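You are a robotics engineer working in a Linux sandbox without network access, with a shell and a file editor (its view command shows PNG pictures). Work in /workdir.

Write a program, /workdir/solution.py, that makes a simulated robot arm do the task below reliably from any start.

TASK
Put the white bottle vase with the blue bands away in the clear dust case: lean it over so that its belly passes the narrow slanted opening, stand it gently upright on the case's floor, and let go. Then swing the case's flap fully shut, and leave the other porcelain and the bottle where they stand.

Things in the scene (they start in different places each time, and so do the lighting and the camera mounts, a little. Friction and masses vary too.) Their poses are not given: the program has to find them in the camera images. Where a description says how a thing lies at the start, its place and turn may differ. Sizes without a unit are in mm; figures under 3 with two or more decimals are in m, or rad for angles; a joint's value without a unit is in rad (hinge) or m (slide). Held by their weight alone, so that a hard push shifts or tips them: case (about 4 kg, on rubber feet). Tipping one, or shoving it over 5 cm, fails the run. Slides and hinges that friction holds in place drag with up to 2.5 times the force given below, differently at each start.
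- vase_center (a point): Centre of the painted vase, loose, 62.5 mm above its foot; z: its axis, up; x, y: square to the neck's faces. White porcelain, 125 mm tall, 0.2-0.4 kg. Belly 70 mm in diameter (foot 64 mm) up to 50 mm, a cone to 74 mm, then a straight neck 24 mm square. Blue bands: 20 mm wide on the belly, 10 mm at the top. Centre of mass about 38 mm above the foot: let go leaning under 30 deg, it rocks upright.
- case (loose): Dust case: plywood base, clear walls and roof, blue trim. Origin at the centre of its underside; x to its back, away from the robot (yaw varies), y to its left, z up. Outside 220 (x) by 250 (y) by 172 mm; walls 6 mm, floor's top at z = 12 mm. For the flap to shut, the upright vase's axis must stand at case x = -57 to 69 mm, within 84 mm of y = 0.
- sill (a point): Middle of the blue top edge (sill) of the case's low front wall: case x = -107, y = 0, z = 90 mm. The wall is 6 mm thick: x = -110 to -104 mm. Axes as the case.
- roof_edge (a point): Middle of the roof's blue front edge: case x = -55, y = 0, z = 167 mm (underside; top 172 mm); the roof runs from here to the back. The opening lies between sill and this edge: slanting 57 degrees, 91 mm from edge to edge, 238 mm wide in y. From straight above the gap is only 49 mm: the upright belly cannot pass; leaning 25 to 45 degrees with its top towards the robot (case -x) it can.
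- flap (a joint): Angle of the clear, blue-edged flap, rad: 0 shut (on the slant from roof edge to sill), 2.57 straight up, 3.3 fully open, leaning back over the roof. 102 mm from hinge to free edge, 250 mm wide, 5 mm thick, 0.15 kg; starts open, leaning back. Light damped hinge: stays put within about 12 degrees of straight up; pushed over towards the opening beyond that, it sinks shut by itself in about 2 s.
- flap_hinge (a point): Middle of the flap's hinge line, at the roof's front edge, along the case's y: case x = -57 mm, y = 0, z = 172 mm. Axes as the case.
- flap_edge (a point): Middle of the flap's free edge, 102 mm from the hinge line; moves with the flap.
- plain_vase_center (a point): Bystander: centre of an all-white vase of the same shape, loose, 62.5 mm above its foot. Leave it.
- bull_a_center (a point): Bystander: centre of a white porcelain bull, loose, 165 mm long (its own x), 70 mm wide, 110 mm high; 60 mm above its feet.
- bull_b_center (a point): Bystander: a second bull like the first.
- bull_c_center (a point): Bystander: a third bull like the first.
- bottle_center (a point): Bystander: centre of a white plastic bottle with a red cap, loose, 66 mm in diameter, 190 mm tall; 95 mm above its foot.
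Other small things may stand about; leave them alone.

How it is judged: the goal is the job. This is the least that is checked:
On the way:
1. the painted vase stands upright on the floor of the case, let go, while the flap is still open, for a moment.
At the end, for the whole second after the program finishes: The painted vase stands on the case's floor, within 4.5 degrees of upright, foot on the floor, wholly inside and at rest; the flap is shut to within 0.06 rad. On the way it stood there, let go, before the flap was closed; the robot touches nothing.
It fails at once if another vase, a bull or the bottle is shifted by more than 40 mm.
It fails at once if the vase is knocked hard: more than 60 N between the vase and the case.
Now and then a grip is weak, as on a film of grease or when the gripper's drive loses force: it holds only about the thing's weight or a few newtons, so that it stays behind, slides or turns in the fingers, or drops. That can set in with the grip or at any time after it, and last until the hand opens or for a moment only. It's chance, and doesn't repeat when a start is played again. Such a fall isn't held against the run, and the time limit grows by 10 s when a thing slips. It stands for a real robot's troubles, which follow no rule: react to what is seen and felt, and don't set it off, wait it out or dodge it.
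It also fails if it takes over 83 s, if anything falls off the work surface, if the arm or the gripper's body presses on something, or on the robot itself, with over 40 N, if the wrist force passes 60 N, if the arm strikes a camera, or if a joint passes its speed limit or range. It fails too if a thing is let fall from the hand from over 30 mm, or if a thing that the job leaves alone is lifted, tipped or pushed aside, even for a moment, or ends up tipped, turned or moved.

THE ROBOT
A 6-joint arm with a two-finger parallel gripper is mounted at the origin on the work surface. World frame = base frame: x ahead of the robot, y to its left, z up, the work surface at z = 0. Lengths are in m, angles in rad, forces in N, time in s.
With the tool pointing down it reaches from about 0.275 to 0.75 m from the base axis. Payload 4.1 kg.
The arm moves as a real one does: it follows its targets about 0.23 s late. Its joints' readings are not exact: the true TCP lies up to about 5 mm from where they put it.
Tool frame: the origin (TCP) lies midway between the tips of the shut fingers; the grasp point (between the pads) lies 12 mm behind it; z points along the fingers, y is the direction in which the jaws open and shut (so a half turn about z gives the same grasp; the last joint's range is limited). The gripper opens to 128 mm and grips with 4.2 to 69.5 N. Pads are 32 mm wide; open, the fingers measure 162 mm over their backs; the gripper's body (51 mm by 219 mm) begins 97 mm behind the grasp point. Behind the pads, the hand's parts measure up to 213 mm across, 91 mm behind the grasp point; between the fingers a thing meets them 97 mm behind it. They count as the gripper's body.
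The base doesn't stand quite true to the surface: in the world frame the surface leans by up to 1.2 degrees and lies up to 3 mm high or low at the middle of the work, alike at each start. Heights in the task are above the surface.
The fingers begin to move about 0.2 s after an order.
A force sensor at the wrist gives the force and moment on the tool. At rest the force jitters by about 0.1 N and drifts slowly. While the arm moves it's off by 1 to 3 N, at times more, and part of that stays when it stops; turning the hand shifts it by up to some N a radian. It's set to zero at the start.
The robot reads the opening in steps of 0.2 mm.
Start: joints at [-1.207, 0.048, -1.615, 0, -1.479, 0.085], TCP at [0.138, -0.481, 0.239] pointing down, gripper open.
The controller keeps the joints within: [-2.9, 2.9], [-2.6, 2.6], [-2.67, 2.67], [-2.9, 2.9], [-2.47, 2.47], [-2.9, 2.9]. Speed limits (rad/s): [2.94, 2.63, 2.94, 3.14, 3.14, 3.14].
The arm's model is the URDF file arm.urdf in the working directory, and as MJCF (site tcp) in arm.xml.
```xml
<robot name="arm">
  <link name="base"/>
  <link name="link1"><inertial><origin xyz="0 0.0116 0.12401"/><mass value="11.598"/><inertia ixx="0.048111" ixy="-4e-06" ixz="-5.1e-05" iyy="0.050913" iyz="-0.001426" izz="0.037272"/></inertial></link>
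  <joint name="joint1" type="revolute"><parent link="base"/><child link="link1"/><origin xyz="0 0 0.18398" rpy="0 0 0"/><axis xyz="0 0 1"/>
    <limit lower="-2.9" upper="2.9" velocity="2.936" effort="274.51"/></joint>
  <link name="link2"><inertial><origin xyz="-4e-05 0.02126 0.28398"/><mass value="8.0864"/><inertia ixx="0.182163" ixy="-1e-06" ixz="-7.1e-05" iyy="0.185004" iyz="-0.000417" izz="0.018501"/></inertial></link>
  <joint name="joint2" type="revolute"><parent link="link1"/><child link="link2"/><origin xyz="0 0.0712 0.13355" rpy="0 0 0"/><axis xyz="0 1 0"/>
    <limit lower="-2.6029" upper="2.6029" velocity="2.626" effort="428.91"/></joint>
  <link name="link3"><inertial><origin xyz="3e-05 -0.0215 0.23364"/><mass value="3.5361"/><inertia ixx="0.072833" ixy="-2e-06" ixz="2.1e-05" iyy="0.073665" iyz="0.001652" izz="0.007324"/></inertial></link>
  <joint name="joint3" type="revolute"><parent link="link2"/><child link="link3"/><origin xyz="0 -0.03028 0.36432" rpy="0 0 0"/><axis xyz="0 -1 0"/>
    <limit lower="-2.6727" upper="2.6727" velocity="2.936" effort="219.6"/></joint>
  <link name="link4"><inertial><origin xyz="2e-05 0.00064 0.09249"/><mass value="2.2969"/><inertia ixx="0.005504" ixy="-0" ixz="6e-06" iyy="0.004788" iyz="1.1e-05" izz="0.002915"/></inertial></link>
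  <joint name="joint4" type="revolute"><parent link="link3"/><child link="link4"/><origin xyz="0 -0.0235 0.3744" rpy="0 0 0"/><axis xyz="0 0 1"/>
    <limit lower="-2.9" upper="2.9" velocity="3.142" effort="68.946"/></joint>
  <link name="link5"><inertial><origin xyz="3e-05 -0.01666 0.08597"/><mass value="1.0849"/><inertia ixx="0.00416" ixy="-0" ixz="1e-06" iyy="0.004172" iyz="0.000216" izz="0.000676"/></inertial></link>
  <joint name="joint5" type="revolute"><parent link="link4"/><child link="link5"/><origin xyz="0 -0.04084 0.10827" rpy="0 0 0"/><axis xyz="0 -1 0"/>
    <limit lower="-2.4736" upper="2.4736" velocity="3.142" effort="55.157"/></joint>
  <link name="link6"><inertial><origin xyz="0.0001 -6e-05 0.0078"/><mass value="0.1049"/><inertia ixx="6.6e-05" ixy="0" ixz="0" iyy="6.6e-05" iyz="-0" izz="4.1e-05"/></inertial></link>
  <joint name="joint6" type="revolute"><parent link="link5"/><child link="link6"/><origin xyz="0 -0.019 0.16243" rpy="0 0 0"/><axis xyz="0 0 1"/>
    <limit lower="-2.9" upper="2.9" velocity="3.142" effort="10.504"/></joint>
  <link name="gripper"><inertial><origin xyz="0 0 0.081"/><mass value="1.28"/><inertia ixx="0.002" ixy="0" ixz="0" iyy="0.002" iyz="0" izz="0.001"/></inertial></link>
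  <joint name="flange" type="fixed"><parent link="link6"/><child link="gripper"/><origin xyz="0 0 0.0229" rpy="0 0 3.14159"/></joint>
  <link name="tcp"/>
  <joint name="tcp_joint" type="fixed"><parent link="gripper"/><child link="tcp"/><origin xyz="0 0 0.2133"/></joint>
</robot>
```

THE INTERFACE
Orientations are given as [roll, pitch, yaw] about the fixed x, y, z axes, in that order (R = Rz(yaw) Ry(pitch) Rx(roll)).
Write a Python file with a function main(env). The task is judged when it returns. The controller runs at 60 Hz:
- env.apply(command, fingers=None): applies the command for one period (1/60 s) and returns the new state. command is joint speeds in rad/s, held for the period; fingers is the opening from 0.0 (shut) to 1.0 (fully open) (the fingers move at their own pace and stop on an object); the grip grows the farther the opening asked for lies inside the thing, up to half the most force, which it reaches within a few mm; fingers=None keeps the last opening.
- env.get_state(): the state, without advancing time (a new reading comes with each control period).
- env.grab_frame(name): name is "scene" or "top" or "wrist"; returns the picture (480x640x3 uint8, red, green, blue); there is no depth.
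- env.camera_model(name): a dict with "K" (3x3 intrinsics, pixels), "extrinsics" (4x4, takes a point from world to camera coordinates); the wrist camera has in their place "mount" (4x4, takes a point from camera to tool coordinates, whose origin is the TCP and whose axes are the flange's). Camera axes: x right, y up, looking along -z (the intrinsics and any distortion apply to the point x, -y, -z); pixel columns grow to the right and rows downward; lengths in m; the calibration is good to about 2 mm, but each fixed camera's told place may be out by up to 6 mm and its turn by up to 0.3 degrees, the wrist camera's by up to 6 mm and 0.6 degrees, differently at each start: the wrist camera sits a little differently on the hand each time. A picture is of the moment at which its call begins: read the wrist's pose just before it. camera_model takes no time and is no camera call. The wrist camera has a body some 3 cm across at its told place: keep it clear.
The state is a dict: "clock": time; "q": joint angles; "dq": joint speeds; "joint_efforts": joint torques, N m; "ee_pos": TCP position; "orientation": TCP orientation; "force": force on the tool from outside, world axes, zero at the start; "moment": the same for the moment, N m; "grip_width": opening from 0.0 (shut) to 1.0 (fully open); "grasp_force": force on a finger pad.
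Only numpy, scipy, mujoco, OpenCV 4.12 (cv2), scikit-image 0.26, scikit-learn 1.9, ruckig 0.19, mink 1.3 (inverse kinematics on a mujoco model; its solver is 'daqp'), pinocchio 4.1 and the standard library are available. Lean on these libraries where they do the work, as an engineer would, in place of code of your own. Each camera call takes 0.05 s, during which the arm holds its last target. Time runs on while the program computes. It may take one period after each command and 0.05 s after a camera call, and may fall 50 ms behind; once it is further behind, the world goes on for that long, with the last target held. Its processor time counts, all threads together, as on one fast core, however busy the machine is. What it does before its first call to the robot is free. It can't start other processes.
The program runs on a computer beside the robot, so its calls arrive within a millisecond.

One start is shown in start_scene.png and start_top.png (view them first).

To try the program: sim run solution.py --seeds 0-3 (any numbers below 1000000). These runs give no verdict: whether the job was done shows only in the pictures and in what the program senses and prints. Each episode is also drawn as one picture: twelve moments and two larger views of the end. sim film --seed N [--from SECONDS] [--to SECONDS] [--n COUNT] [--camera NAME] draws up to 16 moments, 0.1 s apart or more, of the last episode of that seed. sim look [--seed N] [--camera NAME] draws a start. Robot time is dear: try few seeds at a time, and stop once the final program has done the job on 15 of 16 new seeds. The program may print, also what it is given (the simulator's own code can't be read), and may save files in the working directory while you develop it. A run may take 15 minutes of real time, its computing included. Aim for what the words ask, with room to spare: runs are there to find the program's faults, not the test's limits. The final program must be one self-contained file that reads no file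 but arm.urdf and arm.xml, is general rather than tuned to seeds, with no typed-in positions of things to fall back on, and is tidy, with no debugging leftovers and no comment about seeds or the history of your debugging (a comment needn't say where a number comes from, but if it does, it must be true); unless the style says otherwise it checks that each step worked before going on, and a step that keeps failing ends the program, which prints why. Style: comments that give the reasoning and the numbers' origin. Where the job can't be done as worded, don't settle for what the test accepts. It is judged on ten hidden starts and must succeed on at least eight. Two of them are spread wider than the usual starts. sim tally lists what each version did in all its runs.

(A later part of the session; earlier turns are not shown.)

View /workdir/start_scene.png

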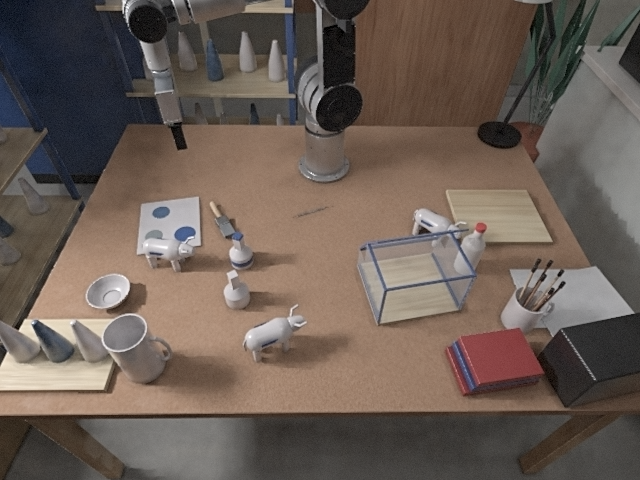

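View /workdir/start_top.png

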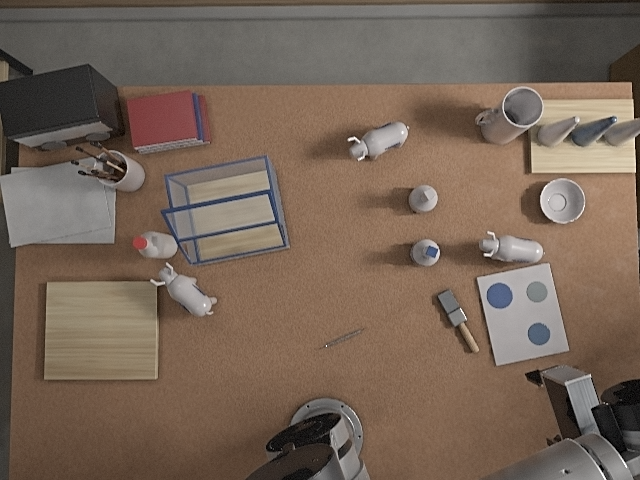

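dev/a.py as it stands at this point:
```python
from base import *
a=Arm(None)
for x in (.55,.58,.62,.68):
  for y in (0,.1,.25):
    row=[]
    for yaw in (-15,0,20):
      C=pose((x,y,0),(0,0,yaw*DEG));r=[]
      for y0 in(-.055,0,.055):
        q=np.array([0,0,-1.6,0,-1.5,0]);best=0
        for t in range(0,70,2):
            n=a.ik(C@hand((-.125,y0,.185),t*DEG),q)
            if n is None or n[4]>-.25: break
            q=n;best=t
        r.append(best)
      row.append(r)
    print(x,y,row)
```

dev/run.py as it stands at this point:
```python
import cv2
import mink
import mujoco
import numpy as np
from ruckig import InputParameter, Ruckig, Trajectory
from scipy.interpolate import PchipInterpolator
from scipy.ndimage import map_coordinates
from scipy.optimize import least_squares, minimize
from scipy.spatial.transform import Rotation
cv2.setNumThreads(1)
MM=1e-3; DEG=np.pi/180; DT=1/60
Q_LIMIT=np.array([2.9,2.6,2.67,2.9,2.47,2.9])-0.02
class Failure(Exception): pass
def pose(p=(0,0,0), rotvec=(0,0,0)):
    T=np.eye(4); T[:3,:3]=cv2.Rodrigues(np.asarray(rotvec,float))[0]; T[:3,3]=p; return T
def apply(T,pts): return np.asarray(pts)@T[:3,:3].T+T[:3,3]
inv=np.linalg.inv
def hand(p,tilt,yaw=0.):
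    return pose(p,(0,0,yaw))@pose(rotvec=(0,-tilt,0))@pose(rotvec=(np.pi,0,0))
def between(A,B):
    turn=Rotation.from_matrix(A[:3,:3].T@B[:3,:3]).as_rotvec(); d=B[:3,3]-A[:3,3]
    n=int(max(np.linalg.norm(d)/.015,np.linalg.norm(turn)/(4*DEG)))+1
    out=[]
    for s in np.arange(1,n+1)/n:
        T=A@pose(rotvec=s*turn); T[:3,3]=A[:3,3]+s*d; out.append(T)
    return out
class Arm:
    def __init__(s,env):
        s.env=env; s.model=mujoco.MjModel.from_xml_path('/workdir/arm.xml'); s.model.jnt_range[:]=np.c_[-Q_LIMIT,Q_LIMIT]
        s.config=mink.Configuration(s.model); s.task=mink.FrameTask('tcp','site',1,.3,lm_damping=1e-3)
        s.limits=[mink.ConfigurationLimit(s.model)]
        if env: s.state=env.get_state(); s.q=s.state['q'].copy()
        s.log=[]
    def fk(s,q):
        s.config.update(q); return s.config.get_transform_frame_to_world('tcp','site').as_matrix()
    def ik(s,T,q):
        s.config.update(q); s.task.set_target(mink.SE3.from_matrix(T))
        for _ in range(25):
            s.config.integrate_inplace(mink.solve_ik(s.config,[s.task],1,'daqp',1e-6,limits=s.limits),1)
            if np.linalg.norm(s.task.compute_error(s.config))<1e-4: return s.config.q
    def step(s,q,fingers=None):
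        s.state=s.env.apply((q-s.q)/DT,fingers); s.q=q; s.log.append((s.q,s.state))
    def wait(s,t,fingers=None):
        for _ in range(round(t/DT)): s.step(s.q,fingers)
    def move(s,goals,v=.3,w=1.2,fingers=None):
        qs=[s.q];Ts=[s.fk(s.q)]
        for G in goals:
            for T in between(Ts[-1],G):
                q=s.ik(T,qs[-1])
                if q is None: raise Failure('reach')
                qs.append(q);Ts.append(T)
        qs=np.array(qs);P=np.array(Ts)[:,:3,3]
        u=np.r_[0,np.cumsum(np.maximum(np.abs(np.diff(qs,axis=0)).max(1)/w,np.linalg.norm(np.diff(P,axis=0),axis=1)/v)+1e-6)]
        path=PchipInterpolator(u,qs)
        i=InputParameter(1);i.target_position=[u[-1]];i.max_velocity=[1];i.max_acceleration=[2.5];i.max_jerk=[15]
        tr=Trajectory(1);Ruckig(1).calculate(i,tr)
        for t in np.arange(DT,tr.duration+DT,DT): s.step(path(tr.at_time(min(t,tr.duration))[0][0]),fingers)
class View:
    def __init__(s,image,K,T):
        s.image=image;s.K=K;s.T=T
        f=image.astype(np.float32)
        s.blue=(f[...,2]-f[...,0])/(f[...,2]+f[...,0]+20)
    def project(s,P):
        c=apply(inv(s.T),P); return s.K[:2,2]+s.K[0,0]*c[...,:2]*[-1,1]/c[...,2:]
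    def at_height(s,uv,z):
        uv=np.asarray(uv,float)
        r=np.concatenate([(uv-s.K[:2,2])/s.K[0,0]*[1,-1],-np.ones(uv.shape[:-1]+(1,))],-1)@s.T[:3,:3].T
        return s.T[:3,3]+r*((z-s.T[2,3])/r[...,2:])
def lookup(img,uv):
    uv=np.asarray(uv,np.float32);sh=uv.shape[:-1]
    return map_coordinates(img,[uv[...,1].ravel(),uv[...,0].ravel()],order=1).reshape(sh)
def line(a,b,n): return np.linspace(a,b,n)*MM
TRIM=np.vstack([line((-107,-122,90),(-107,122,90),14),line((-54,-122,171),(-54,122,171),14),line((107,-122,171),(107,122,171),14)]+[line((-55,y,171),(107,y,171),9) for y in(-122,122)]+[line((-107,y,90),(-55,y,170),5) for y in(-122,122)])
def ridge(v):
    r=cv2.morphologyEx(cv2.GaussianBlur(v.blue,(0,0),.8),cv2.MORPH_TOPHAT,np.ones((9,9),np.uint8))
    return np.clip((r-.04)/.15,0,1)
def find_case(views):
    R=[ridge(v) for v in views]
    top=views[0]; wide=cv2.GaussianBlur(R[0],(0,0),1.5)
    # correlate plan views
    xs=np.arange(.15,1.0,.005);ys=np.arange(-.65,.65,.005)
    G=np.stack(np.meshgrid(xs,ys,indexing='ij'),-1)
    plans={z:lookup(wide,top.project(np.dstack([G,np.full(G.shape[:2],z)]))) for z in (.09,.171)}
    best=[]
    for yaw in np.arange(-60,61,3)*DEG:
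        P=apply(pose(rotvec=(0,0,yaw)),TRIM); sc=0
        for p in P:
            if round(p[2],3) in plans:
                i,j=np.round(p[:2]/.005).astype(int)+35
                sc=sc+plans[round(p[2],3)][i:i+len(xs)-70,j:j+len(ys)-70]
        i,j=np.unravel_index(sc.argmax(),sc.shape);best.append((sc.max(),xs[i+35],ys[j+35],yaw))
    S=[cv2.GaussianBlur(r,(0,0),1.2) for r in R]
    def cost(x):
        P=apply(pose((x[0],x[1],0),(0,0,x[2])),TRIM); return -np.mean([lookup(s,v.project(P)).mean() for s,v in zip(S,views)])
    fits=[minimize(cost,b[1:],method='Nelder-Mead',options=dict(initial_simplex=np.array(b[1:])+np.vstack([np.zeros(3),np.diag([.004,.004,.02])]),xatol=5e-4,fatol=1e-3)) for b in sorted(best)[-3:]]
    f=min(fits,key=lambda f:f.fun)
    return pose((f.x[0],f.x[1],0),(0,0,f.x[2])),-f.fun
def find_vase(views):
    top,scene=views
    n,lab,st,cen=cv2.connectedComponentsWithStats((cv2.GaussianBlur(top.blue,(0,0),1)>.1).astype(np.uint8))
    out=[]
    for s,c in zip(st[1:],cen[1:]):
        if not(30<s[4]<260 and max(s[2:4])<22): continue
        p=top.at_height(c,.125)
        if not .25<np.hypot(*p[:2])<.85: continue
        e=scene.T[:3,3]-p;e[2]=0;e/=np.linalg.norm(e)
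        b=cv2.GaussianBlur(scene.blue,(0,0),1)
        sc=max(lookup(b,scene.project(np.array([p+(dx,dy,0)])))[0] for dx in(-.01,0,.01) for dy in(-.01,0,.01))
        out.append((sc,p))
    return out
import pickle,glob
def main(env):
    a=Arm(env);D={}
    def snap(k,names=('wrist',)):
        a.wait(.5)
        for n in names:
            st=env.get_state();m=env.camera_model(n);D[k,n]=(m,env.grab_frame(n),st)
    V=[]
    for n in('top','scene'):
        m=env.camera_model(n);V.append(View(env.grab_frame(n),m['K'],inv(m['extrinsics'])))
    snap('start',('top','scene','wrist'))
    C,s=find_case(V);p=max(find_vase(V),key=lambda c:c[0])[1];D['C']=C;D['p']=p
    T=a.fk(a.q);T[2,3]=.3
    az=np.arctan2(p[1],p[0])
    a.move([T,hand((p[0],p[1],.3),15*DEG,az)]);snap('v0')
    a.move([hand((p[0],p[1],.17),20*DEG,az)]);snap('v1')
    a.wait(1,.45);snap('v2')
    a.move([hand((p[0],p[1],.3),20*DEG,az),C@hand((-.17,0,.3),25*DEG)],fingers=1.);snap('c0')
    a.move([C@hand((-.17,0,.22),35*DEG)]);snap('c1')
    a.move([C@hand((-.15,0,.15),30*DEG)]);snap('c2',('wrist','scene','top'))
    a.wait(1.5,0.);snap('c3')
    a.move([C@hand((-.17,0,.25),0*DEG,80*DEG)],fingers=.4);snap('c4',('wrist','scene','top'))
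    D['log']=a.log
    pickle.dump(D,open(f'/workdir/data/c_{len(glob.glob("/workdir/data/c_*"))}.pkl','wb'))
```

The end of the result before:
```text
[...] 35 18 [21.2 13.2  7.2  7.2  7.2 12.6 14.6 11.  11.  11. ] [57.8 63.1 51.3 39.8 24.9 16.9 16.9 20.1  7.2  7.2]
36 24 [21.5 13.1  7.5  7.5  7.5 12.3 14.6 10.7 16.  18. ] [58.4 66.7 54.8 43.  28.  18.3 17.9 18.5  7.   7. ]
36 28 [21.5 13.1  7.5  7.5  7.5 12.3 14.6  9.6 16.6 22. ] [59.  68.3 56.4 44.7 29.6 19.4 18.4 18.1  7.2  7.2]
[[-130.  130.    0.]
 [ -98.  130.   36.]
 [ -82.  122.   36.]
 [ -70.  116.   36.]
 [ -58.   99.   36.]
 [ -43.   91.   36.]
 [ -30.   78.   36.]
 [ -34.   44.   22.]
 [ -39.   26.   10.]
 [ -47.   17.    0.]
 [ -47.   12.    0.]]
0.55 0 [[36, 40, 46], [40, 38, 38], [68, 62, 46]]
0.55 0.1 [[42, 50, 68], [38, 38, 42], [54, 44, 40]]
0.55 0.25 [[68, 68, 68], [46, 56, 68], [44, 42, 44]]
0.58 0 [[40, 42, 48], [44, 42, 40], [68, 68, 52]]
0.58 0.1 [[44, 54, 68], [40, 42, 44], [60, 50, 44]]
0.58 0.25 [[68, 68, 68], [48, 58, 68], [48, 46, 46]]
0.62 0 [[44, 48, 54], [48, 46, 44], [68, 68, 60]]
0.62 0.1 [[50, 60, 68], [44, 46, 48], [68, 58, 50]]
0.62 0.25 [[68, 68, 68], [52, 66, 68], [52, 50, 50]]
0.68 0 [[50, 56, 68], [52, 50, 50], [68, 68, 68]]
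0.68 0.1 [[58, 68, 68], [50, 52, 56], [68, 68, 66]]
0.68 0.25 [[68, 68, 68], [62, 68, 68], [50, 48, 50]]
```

```bash
cd /workdir; cat > solution.py <<'E'
"""Put the painted vase away in the dust case and shut the flap.

The fixed cameras find the case and the vase to about a centimetre. The opening leaves only
7 mm on either side of the belly, so everything is then measured again with the wrist camera,
whose mount is first calibrated on the hand's own fingers. The neck is gripped with the hand
already tilted towards the robot: with the vase upright under the roof, the fingers then still
pass below the roof's edge. The wrist camera watches the vase all the while it is held.

Poses are 4x4 matrices in m. A vase's frame has its origin at the centre of the foot.
"""
import os
from collections import namedtuple
from functools import cached_property
from itertools import product

import cv2
import mink
import mujoco
import numpy as np
from numpy.linalg import inv, norm
from ruckig import InputParameter, Ruckig, Trajectory
from scipy.interpolate import PchipInterpolator
from scipy.ndimage import map_coordinates
from scipy.optimize import least_squares, minimize
from scipy.spatial.transform import Rotation
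from skimage.feature import peak_local_max

cv2.setNumThreads(1)  # all threads' time is charged, so more of them gain nothing

MM, DEG, DT = 1e-3, np.pi / 180, 1 / 60
TIME_LIMIT = 83.0


class Failure(Exception):
    """A step cannot be done; the message says why."""


class Contact(Exception):
    """A move was stopped by an unexpected force."""


class Slipped(Exception):
    """The vase has moved in the fingers or left them."""


# ---------------------------------------------------------------- geometry

def pose(p=(0, 0, 0), turn=(0, 0, 0)):
    """Pose from a position and a rotation vector."""
    T = np.eye(4)
    T[:3, :3] = cv2.Rodrigues(np.asarray(turn, float))[0]
    T[:3, 3] = p
    return T


def at(x, y, z, yaw=0.0):
    """Upright pose at a position given in mm."""
    return pose(np.array([x, y, z]) * MM, (0, 0, yaw))


def nudge(x):
    """Small change of pose from three shifts in mm and three turns in degrees."""
    return pose(x[:3] * MM, x[3:6] * DEG)


def tool(tilt):
    """Tool pointing down, then tilted so that the wrist moves to -x; jaws along y, camera on top."""
    return pose(turn=(0, -tilt, 0)) @ pose(turn=(np.pi, 0, 0))


def apply(T, points):
    return np.asarray(points) @ T[:3, :3].T + T[:3, 3]


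def heading(T):
    return np.arctan2(T[1, 0], T[0, 0])


def wrap(angle, period=2 * np.pi):
    return (angle + period / 2) % period - period / 2


def between(A, B, step):
    """Poses on the straight way from A (left out) to B, `step` m or 5 * `step` rad apart at most."""
    turn = Rotation.from_matrix(A[:3, :3].T @ B[:3, :3]).as_rotvec()
    shift = B[:3, 3] - A[:3, 3]
    n = int(max(norm(shift), norm(turn) / 5) / step) + 1
    return [pose(s * shift) @ A @ pose(turn=s * turn) for s in np.arange(1, n + 1) / n]


def box(xs, ys, zs):
    """All points with these coordinates (mm): two of each give a box's corners."""
    return np.array(list(product(xs, ys, zs)), float) * MM


def rings(*radius_height):
    """Corners of a round body from (radius, height) pairs in mm."""
    a = np.arange(36) * 10 * DEG
    return np.vstack([np.c_[r * np.cos(a), r * np.sin(a), np.full(36, z)]
                      for r, z in radius_height]) * MM


def box_distance(points, corners):
    """Least signed distance from the points to a box that is square to the axes."""
    d = np.maximum(corners.min(0) - points, points - corners.max(0))
    return (norm(np.maximum(d, 0), axis=1) + np.minimum(d.max(1), 0)).min()


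# The vase, from the task; the cone's top and the band's height were read from wrist pictures.
BELLY = rings((32, 0), (35, 6), (35, 50), (15, 74))
BAND = rings((35, 20), (35, 40))
CONE = rings((35, 41), (35, 50), (15, 74))
NECK = box((-12, 12), (-12, 12), (74, 115))
CAP = box((-12.2, 12.2), (-12.2, 12.2), (115, 125))
NECK_WIDTH = 24 * MM

# The case, from the task; the blue bars' cross-sections were fitted to wrist pictures.
FLOOR = 12 * MM
CASE_BOX = box((-110, 110), (-125, 125), (0, 172))
FLAP_BOX = box((0, 5), (-125, 125), (0, 102))
FLAP_UPRIGHT = 2.57
SLANT = at(-107, 0, 90) @ pose(turn=(0, np.arctan2(52, 77), 0))
CASE_BARS = [box((-110.1, -103.9), (-115, 115), (82, 90))] + [
    bar for side in (np.array([-1, -1]), np.array([1, 1])) for bar in (
        apply(SLANT, box((-5.3, 1.8), side * (120.1, 124.4), (10, 85))),
        box((-85, -20), side * (118.4, 123.9), (12, 20.2)))]
FLAP_BARS = [box((0.8, 3.9), (-110, 110), (-0.9, 8.1)), box((0.8, 3.9), (-110, 110), (92, 102.2)),
             box((0.8, 3.9), (116.8, 124.7), (15, 90)), box((0.8, 3.9), (-124.7, -116.8), (15, 90))]

# The hand, for clearance checks: points over its body (51 x 219 mm, from 103 mm behind the
# TCP), its half-open fingers, and the camera.
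HAND_POINTS = np.vstack([box((-26, 0, 26), np.linspace(-110, 110, 12), (-103, -130, -160, -190)),
                         box((-16, 16), (-39, 39), (0, -25, -50, -75)),
                         box((57, 97), (3, 43), (-173, -213))])
FULL_OPENING = 128 * MM
AJAR = 44 * MM / FULL_OPENING  # 10 mm on either side of the neck; hardly wider than the belly


def flap_pose(angle):
    """The flap in the case's frame: origin on the hinge, z towards the free edge."""
    return at(-57, 0, 172) @ pose(turn=(0, angle - FLAP_UPRIGHT, 0))


def finger_solids(opening):
    """Each finger's tapering plate and the two ridges of its grooved pad (fitted to wrist pictures)."""
    solids = []
    for side in (-1, 1):
        inner = opening * FULL_OPENING / 2 / MM
        pad, tip, root = (side * (inner + np.array(y)) for y in ((0, 9), (9, 15.4), (9, 18.2)))
        solids += [np.vstack([box((-15.8, 15.8), tip, [0]), box((-15.8, 15.8), root, [-95])]),
                   box((-14.4, -12.4), pad, (-57.5, 0)), box((12.4, 14.4), pad, (-57.5, 0))]
    return solids


def grip(tilt):
    """The tool in the vase's frame. The pads' lowest corner stays 4 mm above the cone."""
    return at(0, 0, 78 + 16 * np.sin(tilt)) @ tool(tilt)


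# ---------------------------------------------------------------- vision

def lookup(image, uv):
    return map_coordinates(image, np.moveaxis(uv[..., ::-1], -1, 0), order=1)


class View:
    """A picture and the camera's pose; for the wrist camera also the hand's pose and opening."""

    def __init__(self, image, K, camera, hand=None, opening=None):
        self.image, self.K, self.hand, self.opening = image, K, hand, opening
        self.eye, self.axes = camera[:3, 3], camera[:3, :3]

    @cached_property
    def red(self):
        """Blue trim and black fingers are dark in this channel, all around them bright."""
        return self.image[..., 0].astype(np.float32)

    @cached_property
    def warmth(self):
        """Red minus blue: parts white porcelain from table and plywood, even on its shaded side."""
        return self.red - self.image[..., 2]

    @cached_property
    def blueness(self):
        """Free of the lighting: about -0.25 on the table, 0 on white, +0.25 on blue."""
        return -self.warmth / (self.red + self.image[..., 2] + 20)

    @cached_property
    def hidden(self):
        """Mask of what the hand covers in the wrist camera's picture."""
        if self.hand is None:
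            return self.cover([])
        body = box((-26, 30), (-110, 110), (-90, -150))
        return self.cover([apply(self.hand, s) for s in finger_solids(self.opening) + [body]], 3)

    @cached_property
    def trim(self):
        """0..1: how much bluer than its surroundings a narrow line is."""
        size = 9 if self.hand is None else 35  # px, a little wider than the widest bar
        ridge = cv2.morphologyEx(cv2.GaussianBlur(self.blueness, (0, 0), 1.0), cv2.MORPH_TOPHAT,
                                 np.ones((size, size), np.uint8))
        return cv2.GaussianBlur(np.clip((ridge - 0.04) / 0.15, 0, 1), (0, 0), 1.2)

    def project(self, points):
        c = (points - self.eye) @ self.axes
        return self.K[:2, 2] + self.K[0, 0] * c[..., :2] * (-1, 1) / c[..., 2:]

    def unproject(self, uv, height):
        x, y = (uv - self.K[:2, 2]) / self.K[0, 0]
        ray = self.axes @ (x, -y, -1)
        return self.eye + ray * (height - self.eye[2]) / ray[2]

    def hull(self, solid):
        return np.int32(np.round(cv2.convexHull(np.float32(self.project(solid)))))

    def cover(self, solids, margin=0):
        """Mask of the convex solids' silhouettes, grown by `margin` px."""
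        mask = np.zeros(self.image.shape[:2], np.uint8)
        for solid in solids:
            cv2.fillConvexPoly(mask, self.hull(solid), 1)
        return cv2.dilate(mask, np.ones((2 * margin + 1,) * 2, np.uint8))

    def outline(self, solid, T, shortest):
        """Points of the solid, about 6 px apart, on its silhouette when it stands at T, and the
        outward normals there. Sides under `shortest` px are left out."""
        uv = self.project(apply(T, solid))
        a = cv2.convexHull(np.float32(uv), returnPoints=False)[:, 0]
        b = np.roll(a, -1)
        length = norm(uv[b] - uv[a], axis=1)
        count = np.where(length >= shortest, np.clip(length // 6, 1, 30), 0).astype(int)
        side = np.repeat(np.arange(len(a)), count)
        s = ((np.arange(len(side)) - (np.cumsum(count) - count)[side] + 0.5) / count[side])[:, None]
        a, b = a[side], b[side]
        return solid[a] * (1 - s) + solid[b] * s, (uv[b] - uv[a])[:, ::-1] * (1, -1) / length[side, None]

    def edges(self, channel, uv, normals, reach):
        """The steepest rise within `reach` px along each normal, and whether it is a real edge."""
        t = np.arange(-reach - 1, reach + 1.1, 0.5)
        line = uv[:, None] + t[:, None] * normals[:, None]
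        across = normals[:, None, ::-1] * (1, -1)
        profile = (lookup(getattr(self, channel), line + across)
                   + lookup(getattr(self, channel), line - across)) / 2
        rise = profile[:, 4:] - profile[:, :-4]
        row, best = np.arange(len(uv)), rise.argmax(1)
        k = np.clip(best, 1, rise.shape[1] - 2)
        before, peak, after = rise[row, k - 1], rise[row, k], rise[row, k + 1]
        offset = t[k + 2] + 0.25 * (before - after) / np.minimum(before - 2 * peak + after, -1e-6)
        return uv + offset[:, None] * normals, (best == k) & (peak > 8)  # grey levels, above the noise


# A convex solid on body number `body` whose `channel` is lower inside its silhouette than outside.
Part = namedtuple("Part", "solid body channel shortest")


def fit_outlines(views, parts, place, sigma, reaches, masks):
    """Find x, near zero within `sigma`, so that the parts at the poses place(x) meet the pictures' edges.

    Edges are sought anew within each of `reaches` (px), except under each view's mask.
    Returns x and, for each part, the share of its visible outline that met an edge.
    """
    x = np.zeros(len(sigma))
    for reach in reaches:
        poses, groups = place(x), []
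        expected = np.zeros(len(parts))
        for view, mask in zip(views, masks):
            found = []
            for i, part in enumerate(parts):
                points, normals = view.outline(part.solid, poses[part.body], part.shortest)
                uv = view.project(apply(poses[part.body], points))
                beyond = np.round(uv + 3 * normals).astype(int)
                seen = ((beyond > reach + 5) & (beyond < np.array(mask.shape[::-1]) - reach - 5)).all(1)
                seen[seen] = mask[beyond[seen, 1], beyond[seen, 0]] == 0
                expected[i] += seen.sum()
                uv, real = view.edges(part.channel, uv[seen], normals[seen], reach)
                found.append((points[seen][real], normals[seen][real], uv[real], np.full(real.sum(), i)))
            for body in range(len(poses)):
                columns = zip(*(f for f, part in zip(found, parts) if part.body == body))
                groups.append((view, body, *map(np.concatenate, columns)))

        def misses(x):
            poses = place(x)
            return np.concatenate([((view.project(apply(poses[body], points)) - uv) * normals).sum(1)
                                   for view, body, points, normals, uv, _ in groups])

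        def residuals(x):
            # Cauchy loss on the edges only: scipy's own would weaken the prior as well.
            e, scale = misses(x), max(0.5, reach / 5)
            return np.r_[np.sign(e) * scale * np.sqrt(np.log1p((e / scale) ** 2)), x / sigma]

        x = least_squares(residuals, x, method="lm", ftol=1e-2, xtol=1e-2).x
    met = np.concatenate([g[-1] for g in groups])[np.abs(misses(x)) < 1.2]
    return x, np.bincount(met, minlength=len(parts)) / np.maximum(expected, 1)


def calibrate_mount(view, mount):
    """The wrist camera's true mount, from where the open fingers appear in its picture."""
    solids = finger_solids(view.opening)
    # The fingers' own insides are masked, and so is the gripper's body below them.
    camera = view.hand @ mount
    x = np.zeros(6)
    for reaches in ((18, 10, 5), (4, 2)):
        start = camera @ nudge(x) @ inv(mount)
        mask = view.cover([apply(start, s) for s in solids + [box((-26, 30), (-110, 110), (-90, -150))]])
        step, met = fit_outlines([view], [Part(s, 0, "red", 8) for s in solids],
                                 lambda d: [camera @ nudge(x + d) @ inv(mount)],
                                 np.array([4, 4, 4, 0.3, 0.3, 0.3]), reaches, [mask])
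        x = x + step
    if min(met[0], met[3]) < 0.6:
        raise Failure("the fingers are not where the wrist camera should see them")
    return mount @ inv(nudge(x))


def find_case(top, scene):
    """The case's pose, to about a centimetre, from its upper blue bars in the fixed cameras."""
    bars = np.vstack([box([-107], np.linspace(-122, 122, 14), [90]),
                      box((-54, 107), np.linspace(-122, 122, 14), [171]),
                      box(np.linspace(-54, 107, 9), (-122, 122), [171])])
    # Slide the bars over plan views of the top picture, one for each height, at each yaw.
    cell, rim = 5 * MM, 35
    xs, ys = np.arange(0.1, 1.05, cell), np.arange(-0.7, 0.7, cell)
    plans = {z: lookup(top.trim, top.project(np.stack(np.meshgrid(xs, ys, z, indexing="ij"), -1)))[..., 0]
             for z in set(bars[:, 2])}
    guesses = []
    for yaw in np.arange(-60, 61, 3) * DEG:
        cells = np.round(apply(at(0, 0, 0, yaw), bars)[:, :2] / cell).astype(int) + rim
        score = sum(plans[z][i:i + len(xs) - 2 * rim, j:j + len(ys) - 2 * rim]
                    for (i, j), z in zip(cells, bars[:, 2]))
        i, j = np.unravel_index(score.argmax(), score.shape)
        guesses.append((score.max(), xs[i + rim] / MM, ys[j + rim] / MM, yaw))

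    def cost(x):
        return -np.mean([lookup(v.trim, v.project(apply(at(x[0], x[1], 0, x[2]), bars))) for v in (top, scene)])

    simplex = np.vstack([np.zeros(3), np.diag([4, 4, 0.02])])
    best = min((minimize(cost, g[1:], method="Nelder-Mead",
                         options={"initial_simplex": simplex + g[1:], "xatol": 0.5, "fatol": 1e-3})
                for g in sorted(guesses)[-3:]), key=lambda fit: fit.fun)
    if best.fun > -0.08:
        raise Failure("the case is not to be seen")
    return at(best.x[0], best.x[1], 0, best.x[2])


def find_flap(views, case, lowest, highest):
    """The angle in this range at which the flap's free edge best lies on blue, and how well (0..1)."""
    frame = np.vstack([box([2.5], np.linspace(-110, 110, 16), [97]), box([2.5], (-121, 121), (55, 70, 85))])
    angles = np.arange(lowest, highest, 0.01)
    points = np.array([apply(case @ flap_pose(a), frame) for a in angles])
    score = np.mean([lookup(v.trim, v.project(points)).mean(1) for v in views], 0)
    return angles[score.argmax()], score.max()


def fit_case(view, case, flap, doubt, covered=()):
    """Refine the case's pose, so far good to `doubt` mm, and the flap's angle in a wrist picture."""
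    parts = [Part(b, 0, "red", 25) for b in CASE_BARS] + [Part(b, 1, "red", 25) for b in FLAP_BARS]
    middle = at(-80, 0, 130)  # turning about the opening's middle keeps turns and shifts apart

    def place(x):
        T = case @ middle @ nudge(x) @ inv(middle)
        return [T, T @ flap_pose(flap + x[6] * DEG)]

    sigma = np.r_[np.full(3, doubt), np.full(3, doubt / 8), 3] / 4  # / 4: neighbouring edge points err alike
    reaches = (16, 10, 6, 3, 2) if doubt > 5 else (7, 4, 2)
    x, met = fit_outlines([view], parts, place, sigma, reaches, [view.hidden | view.cover(covered, 6)])
    if min(met[0], met[1], met[3], met[len(CASE_BARS)]) < 0.4:
        raise Failure("the case's opening does not show clearly in the wrist camera")
    return place(x)[0], flap + x[6] * DEG


def likeness(view, vase):
    """Correlation of the picture with a drawing of the vase, allowing for 12 mm of misplacement."""
    layers = [(apply(vase, solid), shade) for solid, shade in
              ((BELLY, 0.0), (BAND, 0.2), (CONE, 0.0), (NECK, 0.0), (CAP, 0.3))]
    if apply(inv(vase), view.eye)[2] < 0:  # seen from the foot's side
        layers.reverse()
    hulls = [view.hull(solid) for solid, _ in layers]
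    slack = int(12 * MM * view.K[0, 0] / norm(vase[:3, 3] - view.eye)) + 1
    corners = np.vstack(hulls)[:, 0]
    low, high = corners.min(0) - slack // 2, corners.max(0) + slack // 2
    if (low < slack).any() or (high + slack > view.image.shape[1::-1]).any():
        return 0.0
    drawing = np.full((high - low)[::-1], -0.2, np.float32)
    for hull, (_, shade) in zip(hulls, layers):
        cv2.fillConvexPoly(drawing, np.int32(hull - low), shade)
    window = view.blueness[low[1] - slack:high[1] + slack, low[0] - slack:high[0] + slack]
    return cv2.matchTemplate(window, cv2.GaussianBlur(drawing, (0, 0), 1.2), cv2.TM_CCOEFF_NORMED).max()


def blue_spots(view, height):
    """World points at this height under the picture's blue patches, thin trim left out."""
    size = int(14 * MM * view.K[0, 0] / (view.eye[2] - height)) | 1
    solid = cv2.erode(cv2.GaussianBlur(view.blueness, (0, 0), 0.8),
                      cv2.getStructuringElement(cv2.MORPH_ELLIPSE, (size, size)))
    solid = cv2.GaussianBlur(solid, (0, 0), size / 4) * (1 - view.hidden)
    peaks = peak_local_max(solid, min_distance=2 * size, threshold_abs=0.02, num_peaks=40, exclude_border=False)
    return [view.unproject(p[::-1], height) for p in peaks]


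VASE_PARTS = [Part(CAP, 0, "red", 5), Part(BELLY, 0, "warmth", 2)]


def fit_standing_vase(view, vase, known_yaw):
    """Refine an upright vase's place and yaw in a wrist picture; None if it doesn't stand there."""
    sigma = np.array([5, 5, 1.5, 15])

    def attempt(start):
        def place(x):
            return [start @ at(*x[:3], x[3] * DEG)]
        x, met = fit_outlines([view], VASE_PARTS, place, sigma, (8, 4, 2, 2), [view.hidden])
        return place(x)[0], met

    yaws = [0] if known_yaw else [-30, 0, 30]  # the square neck repeats every 90 degrees
    vase, met = max((attempt(vase @ at(0, 0, 0, yaw * DEG)) for yaw in yaws), key=lambda fit: fit[1].sum())
    return vase if met[0] > 0.5 and met[1] > 0.4 else None


def fit_held_vase(view, held, reaches):
    """The vase's pose in the tool frame, last known as `held`; None if it isn't seen near that.

    The pads leave it free only to slide in their plane and to turn about the jaws' axis.
    """
    pivot = at(0, 0, 100)

    def in_hand(x):
        return held @ pivot @ nudge(np.array([x[0], x[1], x[2], 0, x[3], 0])) @ inv(pivot)

    x, met = fit_outlines([view], VASE_PARTS, lambda x: [view.hand @ in_hand(x)],
                          np.array([3, 0.3, 3, 5]), reaches, [view.hidden])
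    return in_hand(x) if met[0] > 0.5 and met[1] > 0.25 else None


class FreeSpace:
    """Distance to the nearest thing on the table, the painted vase aside, from the top picture."""

    CELL = 5 * MM

    def __init__(self, top, vase):
        self.grid = np.stack(np.meshgrid(np.arange(0.1, 0.9, self.CELL), np.arange(-0.6, 0.6, self.CELL),
                                         indexing="ij"), -1)
        shade = cv2.GaussianBlur(top.blueness, (0, 0), 1.0)
        plans = [top.project(np.dstack([self.grid, np.full(self.grid.shape[:2], z)])) for z in (0.0, 0.1)]
        things = np.abs(shade - np.median(lookup(shade, plans[0]))) > 0.11  # table to white is 0.2
        things &= top.cover([apply(vase, BELLY), apply(vase, CAP)], 4) == 0
        # A thing's height is unknown, so it counts both where its foot and where its top would be.
        taken = sum(lookup(np.float32(things), uv) for uv in plans) > 0.5
        self.room = cv2.distanceTransform(np.uint8(~taken), cv2.DIST_L2, 5) * self.CELL

    def around(self, points):
        return map_coordinates(self.room, ((points[..., :2] - self.grid[0, 0]) / self.CELL).T, order=1).T


# ---------------------------------------------------------------- the arm

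class Arm:
    """Kinematics, straight-line moves that stop on force, and the cameras."""

    LIMITS = np.array([2.9, 2.6, 2.67, 2.9, 2.47, 2.9]) - 0.02

    def __init__(self, env):
        self.env = env
        model = mujoco.MjModel.from_xml_path("arm.xml" if os.path.exists("arm.xml") else "/workdir/arm.xml")
        model.jnt_range[:] = np.c_[-self.LIMITS, self.LIMITS]
        self.configuration = mink.Configuration(model)
        self.task = mink.FrameTask("tcp", "site", position_cost=1.0, orientation_cost=0.3, lm_damping=1e-3)
        self.limits = [mink.ConfigurationLimit(model)]
        self.state = env.get_state()
        self.target = self.state["q"].copy()
        self.mount = env.camera_model("wrist")["mount"]

    def fk(self, q):
        self.configuration.update(q)
        return self.configuration.get_transform_frame_to_world("tcp", "site").as_matrix()

    @property
    def hand(self):
        return self.fk(self.target)

    def ik(self, goal, q):
        self.configuration.update(q)
        self.task.set_target(mink.SE3.from_matrix(goal))
        for _ in range(10):
            step = mink.solve_ik(self.configuration, [self.task], 1.0, "daqp", 1e-6, limits=self.limits)
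            self.configuration.integrate_inplace(step, 1.0)
            if norm(self.task.compute_error(self.configuration)) < 2e-4:
                return self.configuration.q
        return None

    def plan(self, goals, start=None, step=15 * MM):
        """Joint angles along straight lines through the goals; None if the arm can't follow them."""
        path = [self.target if start is None else start]
        for A, B in zip([self.fk(path[0])] + goals, goals):
            for T in between(A, B, step):
                q = self.ik(T, path[-1])
                if q is None or q[4] > -0.15:  # at joint 5 = 0 the wrist is singular
                    return None
                path.append(q)
        return np.array(path)

    def command(self, q, fingers=None):
        self.state = self.env.apply((q - self.target) / DT, fingers)
        self.target = q

    def wait(self, seconds, fingers=None):
        for _ in range(round(seconds / DT)):
            self.command(self.target, fingers)

    def settle(self):
        """Wait for the arm, which lags by 0.23 s, to come to rest."""
        self.wait(0.25)
        for _ in range(30):
            if np.abs(self.state["dq"]).max() < 0.012:
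                break
            self.wait(DT)

    def halt(self):
        """Take the target back to where the arm is, so that it does not press on."""
        for q in np.linspace(self.target, self.state["q"], 5)[1:]:
            self.command(q)

    def move(self, goals, speed=0.35, fingers=None, force=20.0, watch=None):
        """Go through the goals at up to `speed` m/s, calling `watch` three times a second.

        Raises Contact, with the force, if that changes by more than `force` N on the way.
        """
        path = self.plan(goals)
        if path is None:
            raise Failure("a move is out of the arm's reach")
        # Progress u is the time a step takes at full speed; ruckig eases it in and out.
        travel = norm(np.diff([self.fk(q)[:3, 3] for q in path], axis=0), axis=1)
        turning = np.abs(np.diff(path, axis=0)).max(1)
        joint_speed = min(1.5, 0.3 + 6 * speed)  # rad/s; 1.5 is about half the limits
        u = np.r_[0, np.cumsum(np.maximum(travel / speed, turning / joint_speed) + 1e-6)]
        joints = PchipInterpolator(u, path)
        request, timing = InputParameter(1), Trajectory(1)
        request.target_position, request.max_velocity = [u[-1]], [1.0]
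        request.max_acceleration, request.max_jerk = [3.5], [30.0]
        Ruckig(1).calculate(request, timing)
        rest = self.state["force"]
        for k in range(1, int(timing.duration / DT) + 2):
            self.command(joints(timing.at_time(min(k * DT, timing.duration))[0][0]), fingers)
            push = self.state["force"] - rest
            if norm(push) > force:
                self.halt()
                raise Contact(push)
            if watch and k % 17 == 0:  # 17 periods and the picture's 3 make a third of a second
                watch()

    def look(self, name="wrist"):
        model = self.env.camera_model(name)
        if name != "wrist":
            return View(self.env.grab_frame(name), model["K"], inv(model["extrinsics"]))
        self.state = self.env.get_state()
        image = self.env.grab_frame(name)
        hand = self.fk(self.state["q"])
        return View(image, model["K"], hand @ self.mount, hand, self.state["grip_width"])


# ---------------------------------------------------------------- the way in

# grip: the hand's tilt on the upright vase. lean: the vase's, in the opening. y: its lane (mm).
# swing: a sideways turn within the slot, which moves the wrist aside and costs no clearance.
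Way = namedtuple("Way", "grip lean y swing")
STAGE_HEIGHT = 135  # mm: the foot is carried above the vases (125) and bulls (110)
SAFE_X = -54 * MM  # the flap shuts from -57 mm on; 3 mm are for the measurement


def standing_x(tilt):
    """Case x (mm) for the upright vase that leaves 7.5 mm between fingers and hinge.

    It is kept 7 mm off the front wall (-69 mm), and no deeper than the flap needs with room to spare.
    """
    rise = 172 - (FLOOR + grip(tilt)[2, 3]) / MM
    return np.clip(-57 + (rise * np.sin(tilt) - 16 - 7.5) / np.cos(tilt), -62, -42)


def way_in(way):
    """The vase's poses in the case's frame, from upright before the opening to just above the floor.

    The belly is 70 mm wide and the gap, square to the axis, 49 cos(lean) + 77 sin(lean) mm:
    that leaves 7.5 mm a side at 36 degrees and 4.7 mm at 28. Through the narrows the axis runs
    through the gap's middle; before and after, it keeps away from whichever edge is nearer.
    """
    def leaning(x, z, lean):
        belly = at(0, 0, 25)
        swing = pose(turn=(way.swing * lean / way.lean, 0, 0))
        return at(x, way.y, z) @ pose(turn=(0, -lean, 0)) @ belly @ swing @ inv(belly)

    inward = np.array([np.sin(way.lean), -np.cos(way.lean)])
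    roofward = np.array([np.cos(way.lean), np.sin(way.lean)])
    middle = np.array([-79.5, 128.5])  # between the sill's inner corner and the roof's lower one
    through = [leaning(*(middle + depth * inward + aside * roofward), way.lean)
               for depth, aside in ((-14, -14), (2, -6), (14, 0), (38, 0), (54, 7), (70, 10))]
    x = standing_x(way.grip)
    return [leaning(-135, STAGE_HEIGHT, 0), *through,
            leaning(-34, 46, 22 * DEG), leaning(x + 8, 27, 10 * DEG), leaning(x, 17, 0)]


# ---------------------------------------------------------------- the job

class Job:
    def __init__(self, env):
        self.arm = Arm(env)
        self.home = self.arm.hand
        self.case = self.flap = self.space = self.way = None
        self.held = None  # the vase in the tool frame, while it is gripped

    def say(self, text):
        print(f"{self.arm.state['clock']:5.1f} s  {text}")

    # ---- looking

    def in_case(self, point):
        return (np.abs(apply(inv(self.case), point)[:2]) < (104 * MM, 119 * MM)).all()

    def standing_at(self, point):
        """An upright vase below the point. The case's underside gives the table's plane."""
        x, y, _ = apply(inv(self.case), point)
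        return self.case @ pose((x, y, FLOOR if self.in_case(point) else 0))

    def find_vase(self, views):
        """The best match to the upright painted vase among the first view's blue patches, or None."""
        guesses = [self.standing_at(views[0].unproject(views[0].project(p), self.standing_at(p)[2, 3] + 123 * MM))
                   for p in blue_spots(views[0], 125 * MM) if 0.2 < norm(p[:2]) < 0.9]
        scores = [np.mean([likeness(view, vase) for view in views]) for vase in guesses]
        return guesses[np.argmax(scores)] if guesses and max(scores) > 0.7 else None

    def travel(self, goal, fingers=None):
        """Go to the goal over everything: the flap's edge can be 274 mm high."""
        lifted = [pose((0, 0, max(0.0, 0.30 - T[2, 3]))) @ T for T in (self.arm.hand, goal)]
        self.arm.move(lifted + [goal], fingers=fingers)

    def case_viewpoint(self):
        """From here the wrist camera sees the sill, the hinge and the whole flap."""
        return self.case @ at(-165, 0, 300) @ tool(27 * DEG)

    def survey(self):
        """Find and measure the case, calibrate the wrist camera, and return the vase's rough pose."""
        arm = self.arm
        top, scene = arm.look("top"), arm.look("scene")
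        self.case = find_case(top, scene)
        vase = self.find_vase([top, scene])
        if vase is None:
            raise Failure("the painted vase is not to be seen")
        self.space = FreeSpace(top, vase)
        self.travel(self.case_viewpoint())
        arm.settle()
        arm.mount = calibrate_mount(arm.look(), arm.mount)
        view = arm.look()
        flap, _ = find_flap([view, top, scene], self.case, 2.3, 3.4)
        self.case, self.flap = fit_case(view, self.case, flap, doubt=12)
        return self.standing_at(vase[:3, 3])

    def measure_vase(self, vase):
        """Look straight down on the vase from close by; None if it doesn't stand there."""
        x, y, _ = vase[:3, 3]
        self.travel(pose((x, y, 0.30), (0, 0, np.arctan2(y, x))) @ tool(18 * DEG), fingers=1.0)
        self.arm.settle()
        view = self.arm.look()
        vase = self.find_vase([view])
        return None if vase is None else fit_standing_vase(view, vase, known_yaw=False)

    # ---- planning

    def choose_way(self):
        """The roomiest way in that the arm can follow; it starts from the case's viewpoint.

        With the hand tilted far, the wrist comes so near the shoulder that the elbow meets its
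        limit. Another lane or a sideways swing gives it room; failing that, lean and grip give way.
        """
        for tilt, lean in ((26, 36), (23, 34), (22, 30), (18, 29), (14, 28)):
            for swing, y in product((0, 12, -12, 22, -22), (0, 45, -45)):
                if swing * y > 0 or (swing and not y):  # a swing helps most towards the lane's own side
                    continue
                way = Way(tilt * DEG, lean * DEG, y, swing * DEG)
                # Planned with 3 degrees in hand, as the vase may sit a little otherwise in the grip.
                goals = [self.case @ V @ grip(way.grip + 3 * DEG) for V in way_in(way)]
                path = self.arm.plan(goals, step=60 * MM)
                if path is not None and path[:, 4].max() < -0.3:
                    return way
        raise Failure("the arm cannot lean the vase far enough at this case")

    def case_clearance(self, hand):
        points = apply(inv(self.case) @ hand, HAND_POINTS)
        return min(box_distance(points, CASE_BOX), box_distance(apply(inv(flap_pose(self.flap)), points), FLAP_BOX))

    def choose_face(self, vase, tilt):
        """The vase's frame, turned to the neck's best face to grip from; None if there is no room."""
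        options = []
        for k in range(4):
            V = vase @ at(0, 0, 0, k * np.pi / 2)
            hand = V @ grip(tilt)
            clearance = min(self.case_clearance(at(0, 0, z) @ hand) for z in (0, 40, 80, STAGE_HEIGHT))
            fingers = self.space.around(apply(hand, box((-16, 16), (-39, 39), (0, -30)))).min()
            turn = abs(wrap(heading(V) - heading(self.case)))
            if clearance > 10 * MM and turn < 140 * DEG:  # further round, the last joint runs out
                # A quarter turn more is worth 8 mm of room, as long as room is scarce.
                options.append((turn * 5 * MM - min(clearance, 25 * MM) - min(fingers, 15 * MM), k, V))
        for _, _, V in sorted(options):
            if self.arm.plan([at(0, 0, 200) @ V @ grip(tilt), V @ grip(tilt)], step=60 * MM) is not None:
                return V
        return None

    def free_spot(self, near):
        """The place nearest to a point with room for the vase and for gripping it again."""
        grid = self.space.grid
        local = apply(inv(self.case), np.dstack([grid, np.zeros(grid.shape[:2])]))
        off_case = norm(np.maximum(np.abs(local[..., :2]) - CASE_BOX.max(0)[:2], 0), axis=-1)
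        radius = norm(grid, axis=-1)
        good = (self.space.room > 60 * MM) & (off_case > 100 * MM) & (radius > 0.34) & (radius < 0.65)
        if not good.any():
            raise Failure("there is no free place to stand the vase")
        spots = grid[good]
        return self.standing_at(np.r_[spots[norm(spots - near[:2], axis=1).argmin()], 0])

    # ---- holding the vase

    def gripping(self):
        # Half the neck's width allows for its corners sinking into the pads' grooves.
        return NECK_WIDTH / 2 < self.arm.state["grip_width"] * FULL_OPENING < 1.5 * NECK_WIDTH

    def watch(self, view=None):
        """Raise Slipped if the vase no longer sits in the fingers as it did."""
        now = fit_held_vase(view or self.arm.look(), self.held, (5, 2)) if self.gripping() else None
        if now is None or norm(now[:3, 3] - self.held[:3, 3]) > 3.5 * MM:
            raise Slipped

    def refind_held(self):
        """After a slip: measure anew how the vase sits in the fingers. False if it has left them."""
        self.arm.settle()
        view = self.arm.look()
        if not self.gripping():
            return False
        # It will have turned from where it was towards hanging straight down, and slid along its axis.
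        up = (view.hand @ self.held)[2, :3]
        hang, pivot = np.arctan2(up[0], up[2]), at(0, 0, 105)
        for slide, share in product((0, 10, 20), (0, 0.33, 0.67, 1)):
            guess = self.held @ pivot @ pose(turn=(0, share * hang, 0)) @ inv(pivot) @ at(0, 0, -slide)
            held = fit_held_vase(view, guess, (12, 6, 3, 2))
            if held is not None:
                self.held = held
                return True
        return False

    def carry(self, vases, speed, force=12.0):
        self.arm.move([V @ inv(self.held) for V in vases], speed, force=force, watch=self.watch)

    def vase_now(self):
        return self.arm.hand @ self.held

    def close_on(self, vase, tilt):
        self.arm.settle()
        self.arm.wait(0.4, fingers=0.0)
        for _ in range(40):
            if self.arm.state["grasp_force"] > 25:  # of the 35 N that a sound grip reaches
                break
            self.arm.wait(DT)
        self.held = inv(grip(tilt))
        if not self.refind_held():
            raise Slipped

    def pick(self, vase, tilt):
        """Grip the vase by the neck, coming down along its axis, and lift it clear of the table."""
        arm = self.arm
        self.travel(vase @ at(0, 0, 60) @ grip(tilt), fingers=0.7)
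        arm.settle()
        vase = fit_standing_vase(arm.look(), vase, known_yaw=True)
        if vase is None:
            raise Slipped
        arm.wait(0.2, fingers=AJAR)
        arm.move([vase @ at(0, 0, 50) @ grip(tilt), vase @ grip(tilt)], 0.12, force=10.0)
        self.close_on(vase, tilt)
        # A short lift first: if the grip doesn't hold, the vase has not far to fall.
        self.carry([at(0, 0, 12) @ self.vase_now()], 0.06)
        arm.settle()
        self.watch()

    def stand(self, vase):
        """Lower the vase, from 5 mm above this pose, until the surface carries it."""
        arm = self.arm
        arm.settle()
        try:
            # 3 N is about the vase's weight; at 10 mm/s the stop adds little to it.
            arm.move([at(0, 0, -6) @ vase @ inv(self.held)], 0.010, force=3.0)
        except Contact:
            return
        # No push was felt, as when the vase slides in a weak grip: look whether it is down.
        if self.refind_held() and (self.vase_now()[2, 3] - vase[2, 3]) > 4 * MM:
            raise Failure("the vase does not come to rest on the surface")

    def let_go(self):
        """Open the fingers and draw them back along their length."""
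        self.arm.wait(0.55, fingers=AJAR)
        self.held = None
        self.arm.move([self.arm.hand @ at(0, 0, -100)], 0.15)

    def set_aside(self):
        """Stand the vase on a free place of the table, to be gripped afresh."""
        now = self.vase_now()
        low = apply(inv(self.case), now[:3, 3])[2] < 30 * MM
        spot = self.standing_at(now[:3, 3]) if low else self.free_spot(now[:3, 3])
        spot = spot @ at(0, 0, 0, heading(inv(spot) @ now))
        over = [] if low else [pose((0, 0, now[2, 3] - spot[2, 3])) @ spot]
        for _ in range(4):
            try:
                self.carry(over + [at(0, 0, 5) @ spot], 0.2)
                self.stand(spot)
                return
            except Slipped:
                if not self.refind_held():
                    return
                if norm((self.vase_now() - spot)[:2, 3]) < 25 * MM:
                    over = []
            except Contact:
                return

    # ---- the steps

    def bring_to_case(self):
        """Lift the vase over the other things and take it round to the front of the case."""
        now = self.vase_now()
        x, y, z = apply(inv(self.case), now[:3, 3]) / MM
        lifted = at(0, 0, STAGE_HEIGHT + 10 - z) @ now
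        # Beside the case the hand first moves to its front, and turns only there.
        ahead = pose(self.case[:3, 0] * min(0, -190 - x) * MM) @ lifted
        front = self.case @ at(-190, np.clip(y, self.way.y - 60, self.way.y + 60), STAGE_HEIGHT + 10)
        self.carry([lifted, ahead, front, self.case @ way_in(self.way)[0]], 0.25)

    def insert(self):
        """Lean the vase, pass it through the opening and stand it on the floor."""
        arm, route = self.arm, way_in(self.way)
        self.carry([self.case @ route[1]], 0.12)
        # Vase and opening in one picture: the arm's and the camera's errors drop out between them.
        arm.settle()
        view = arm.look()
        self.watch(view)
        self.held = fit_held_vase(view, self.held, (5, 2))
        self.case, self.flap = fit_case(view, self.case, self.flap, 3,
                                        [apply(view.hand @ self.held, s) for s in (BELLY, CAP)])
        self.carry([self.case @ V for V in route[1:]], 0.06, force=8.0)
        self.stand(self.case @ at(0, 0, -5) @ route[-1])

    def shut_flap(self):
        """Push the flap over from behind with the shut fingers; from there it sinks by itself."""
        arm = self.arm
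        angles = np.linspace(self.flap + 0.05, 1.65, 9)
        for tilt in (0, 10 * DEG, 20 * DEG):
            # The fingers' near face follows the free edge, and draws up along it: friction
            # then lifts the flap and cannot wedge it against its hinge.
            sweep = []
            for angle in angles:
                x, _, z = apply(flap_pose(angle), (5 * MM, 0, 102 * MM)) / MM
                overlap = np.interp(angle, (FLAP_UPRIGHT, 3.3), (22, 42))
                sweep.append(self.case @ at(x, 0, z) @ tool(tilt) @ at(16, 0, overlap))
            behind = sweep[0] @ at(18, 0, 0)
            above = pose((0, 0, 0.31 - behind[2, 3])) @ behind
            if arm.plan([above, behind] + sweep, step=60 * MM) is not None:
                break
        else:
            raise Failure("the flap's edge is out of the arm's reach")
        arm.move([above, behind], 0.25, fingers=0.0, force=12.0)
        arm.move(sweep, 0.12, force=15.0)
        arm.move([at(0, 0, 50) @ arm.hand, self.case_viewpoint()], fingers=1.0)

    def run(self):
        vase = self.survey()
        self.way = self.choose_way()
        self.say(f"{self.case[:3,3].round(3)} {heading(self.case):.2f} {self.flap:.2f} {np.round(self.way,2)}")
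        vase = self.measure_vase(vase)
        vase = self.choose_face(vase, self.way.grip)
        self.pick(vase, self.way.grip)
        self.say("picked")
        self.bring_to_case()
        self.say("staged")
        self.insert()
        self.say("stood")
        self.let_go()
        self.arm.settle(); self.arm.look()
        self.arm.move([self.case_viewpoint()], fingers=1.0)
        self.arm.settle(); self.arm.look()
        self.shut_flap()
        for _ in range(4):
            self.arm.wait(.5); self.arm.look()
        self.say("done")


def main(env):
    try:
        Job(env).run()
    except (Failure, Contact) as reason:
        print("Stopped:", reason)
E
cat > dev/tail.py <<'E'

# ---- dev recorder
import pickle as _p, glob as _g, traceback as _tb, time as _t
_main=main
class _Rec:
    def __init__(s,env): s.e=env; s.frames=[]; s.log=[]; s.loose=None
    def get_state(s): return s.e.get_state()
    def camera_model(s,n): return s.e.camera_model(n)
    def apply(s,c,f=None):
        st=s.e.apply(c,f); s.log.append(st); return st
    def grab_frame(s,n):
        st=s.e.get_state(); im=s.e.grab_frame(n); s.frames.append((n,s.e.camera_model(n),st,im)); return im
_fits=[]
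def _wrap(name):
    f=globals()[name]
    def g(*a,**k):
        t=_t.process_time()
        r=f(*a,**k); _fits.append((name,len(_R.frames)-1,r,_t.process_time()-t,_met[0])); return r
    globals()[name]=g
_met=[None];_fo=fit_outlines
def fit_outlines(*a):
    r=_fo(*a);_met[0]=r[1];return r
for _n in ('calibrate_mount','fit_case','fit_standing_vase','fit_held_vase','find_case','find_flap'): _wrap(_n)
def main(env):
    global _R
    _R=_Rec(env); _fits.clear()
    try: _main(_R)
    except Exception: print(_tb.format_exc()[-900:])
    n=len(_g.glob('/workdir/data/r_*')); _p.dump(dict(frames=_R.frames,log=_R.log,fits=_fits),open(f'/workdir/data/r_{n}.pkl','wb')); print('rec',n)
E
cat > dev/go.sh <<'E'
cd /workdir; cat solution.py dev/tail.py $2 > dev/run.py; sim run dev/run.py --seeds $1
E
cat > dev/a.py <<'E'
import sys,pickle,time;sys.path.insert(0,'.')
from solution import *
import solution as S
np.set_printoptions(suppress=True,precision=3,linewidth=150)
fo=S.fit_outlines
def f2(*a):
    t=time.time();r=fo(*a);print('  fit',r[0],r[1],round(time.time()-t,3));return r
S.fit_outlines=f2
D=pickle.load(open('data/c_0.pkl','rb'))
class Env:
    k='start'
    def get_state(s): return D[s.k,'wrist'][2]
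    def camera_model(s,n): return D['start',n][0]
    def grab_frame(s,n): return D[s.k,n][1]
e=Env();J=Job(e);a=J.arm
top,scene=a.look('top'),a.look('scene');t=time.time()
J.case=find_case(top,scene);v=J.find_vase([top,scene]);print(v,[likeness(w,v) for w in(top,scene)]);J.space=FreeSpace(top,v);print(time.time()-t)
m0=a.mount
for e.k in('start','v0','c1','c0'): M=calibrate_mount(a.look(),m0);print(M[:3,3]-m0[:3,3])
a.mount=M;w=a.look();fl=find_flap([w,top,scene],J.case,2.3,3.4);print(fl)
J.case,J.flap=fit_case(w,J.case,fl[0],12);print(J.case,J.flap)
a.target=e.get_state()['q'];t=time.time();print(J.choose_way(),time.time()-t)
for e.k in('v0','v1','v2'):
    w=a.look();v=J.find_vase([w]);print(likeness(w,v));v=fit_standing_vase(w,v,False);print(v[:3,3],heading(v))
print(J.choose_face(v,.4))
cv2.imwrite('pics/z.png',np.hstack([w.image[...,::-1]//(1+w.hidden[...,None]),cv2.cvtColor(cv2.resize(np.uint8(np.clip(J.space.room*2500,0,255))[::-1,::-1],(720,480)),cv2.COLOR_GRAY2BGR)]))
E
python dev/a.py
```

```text
[[ 0.981  0.193  0.     0.486]
 [-0.193  0.981  0.    -0.247]
 [ 0.     0.     1.     0.   ]
 [ 0.     0.     0.     1.   ]] [np.float32(0.9414964), np.float32(0.9086893)]
0.14783167839050293
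  fit [ 1.749 -5.675 -6.173 -0.079 -0.06   0.029] [0.333 0.    0.125 0.    0.    0.571] 0.025
  fit [-0.059 -0.227 -0.985  0.19   0.123  0.455] [0.63  0.    0.333 0.    0.    0.75 ] 0.012
Traceback (most recent call last):
  File "/workdir/dev/a.py", line 19, in <module>
    for e.k in('start','v0','c1','c0'): M=calibrate_mount(a.look(),m0);print(M[:3,3]-m0[:3,3])
                                          ~~~~~~~~~~~~~~~^^^^^^^^^^^^^
  File "/workdir/solution.py", line 309, in calibrate_mount
    raise Failure("the fingers are not where the wrist camera should see them")
solution.Failure: the fingers are not where the wrist camera should see them
```

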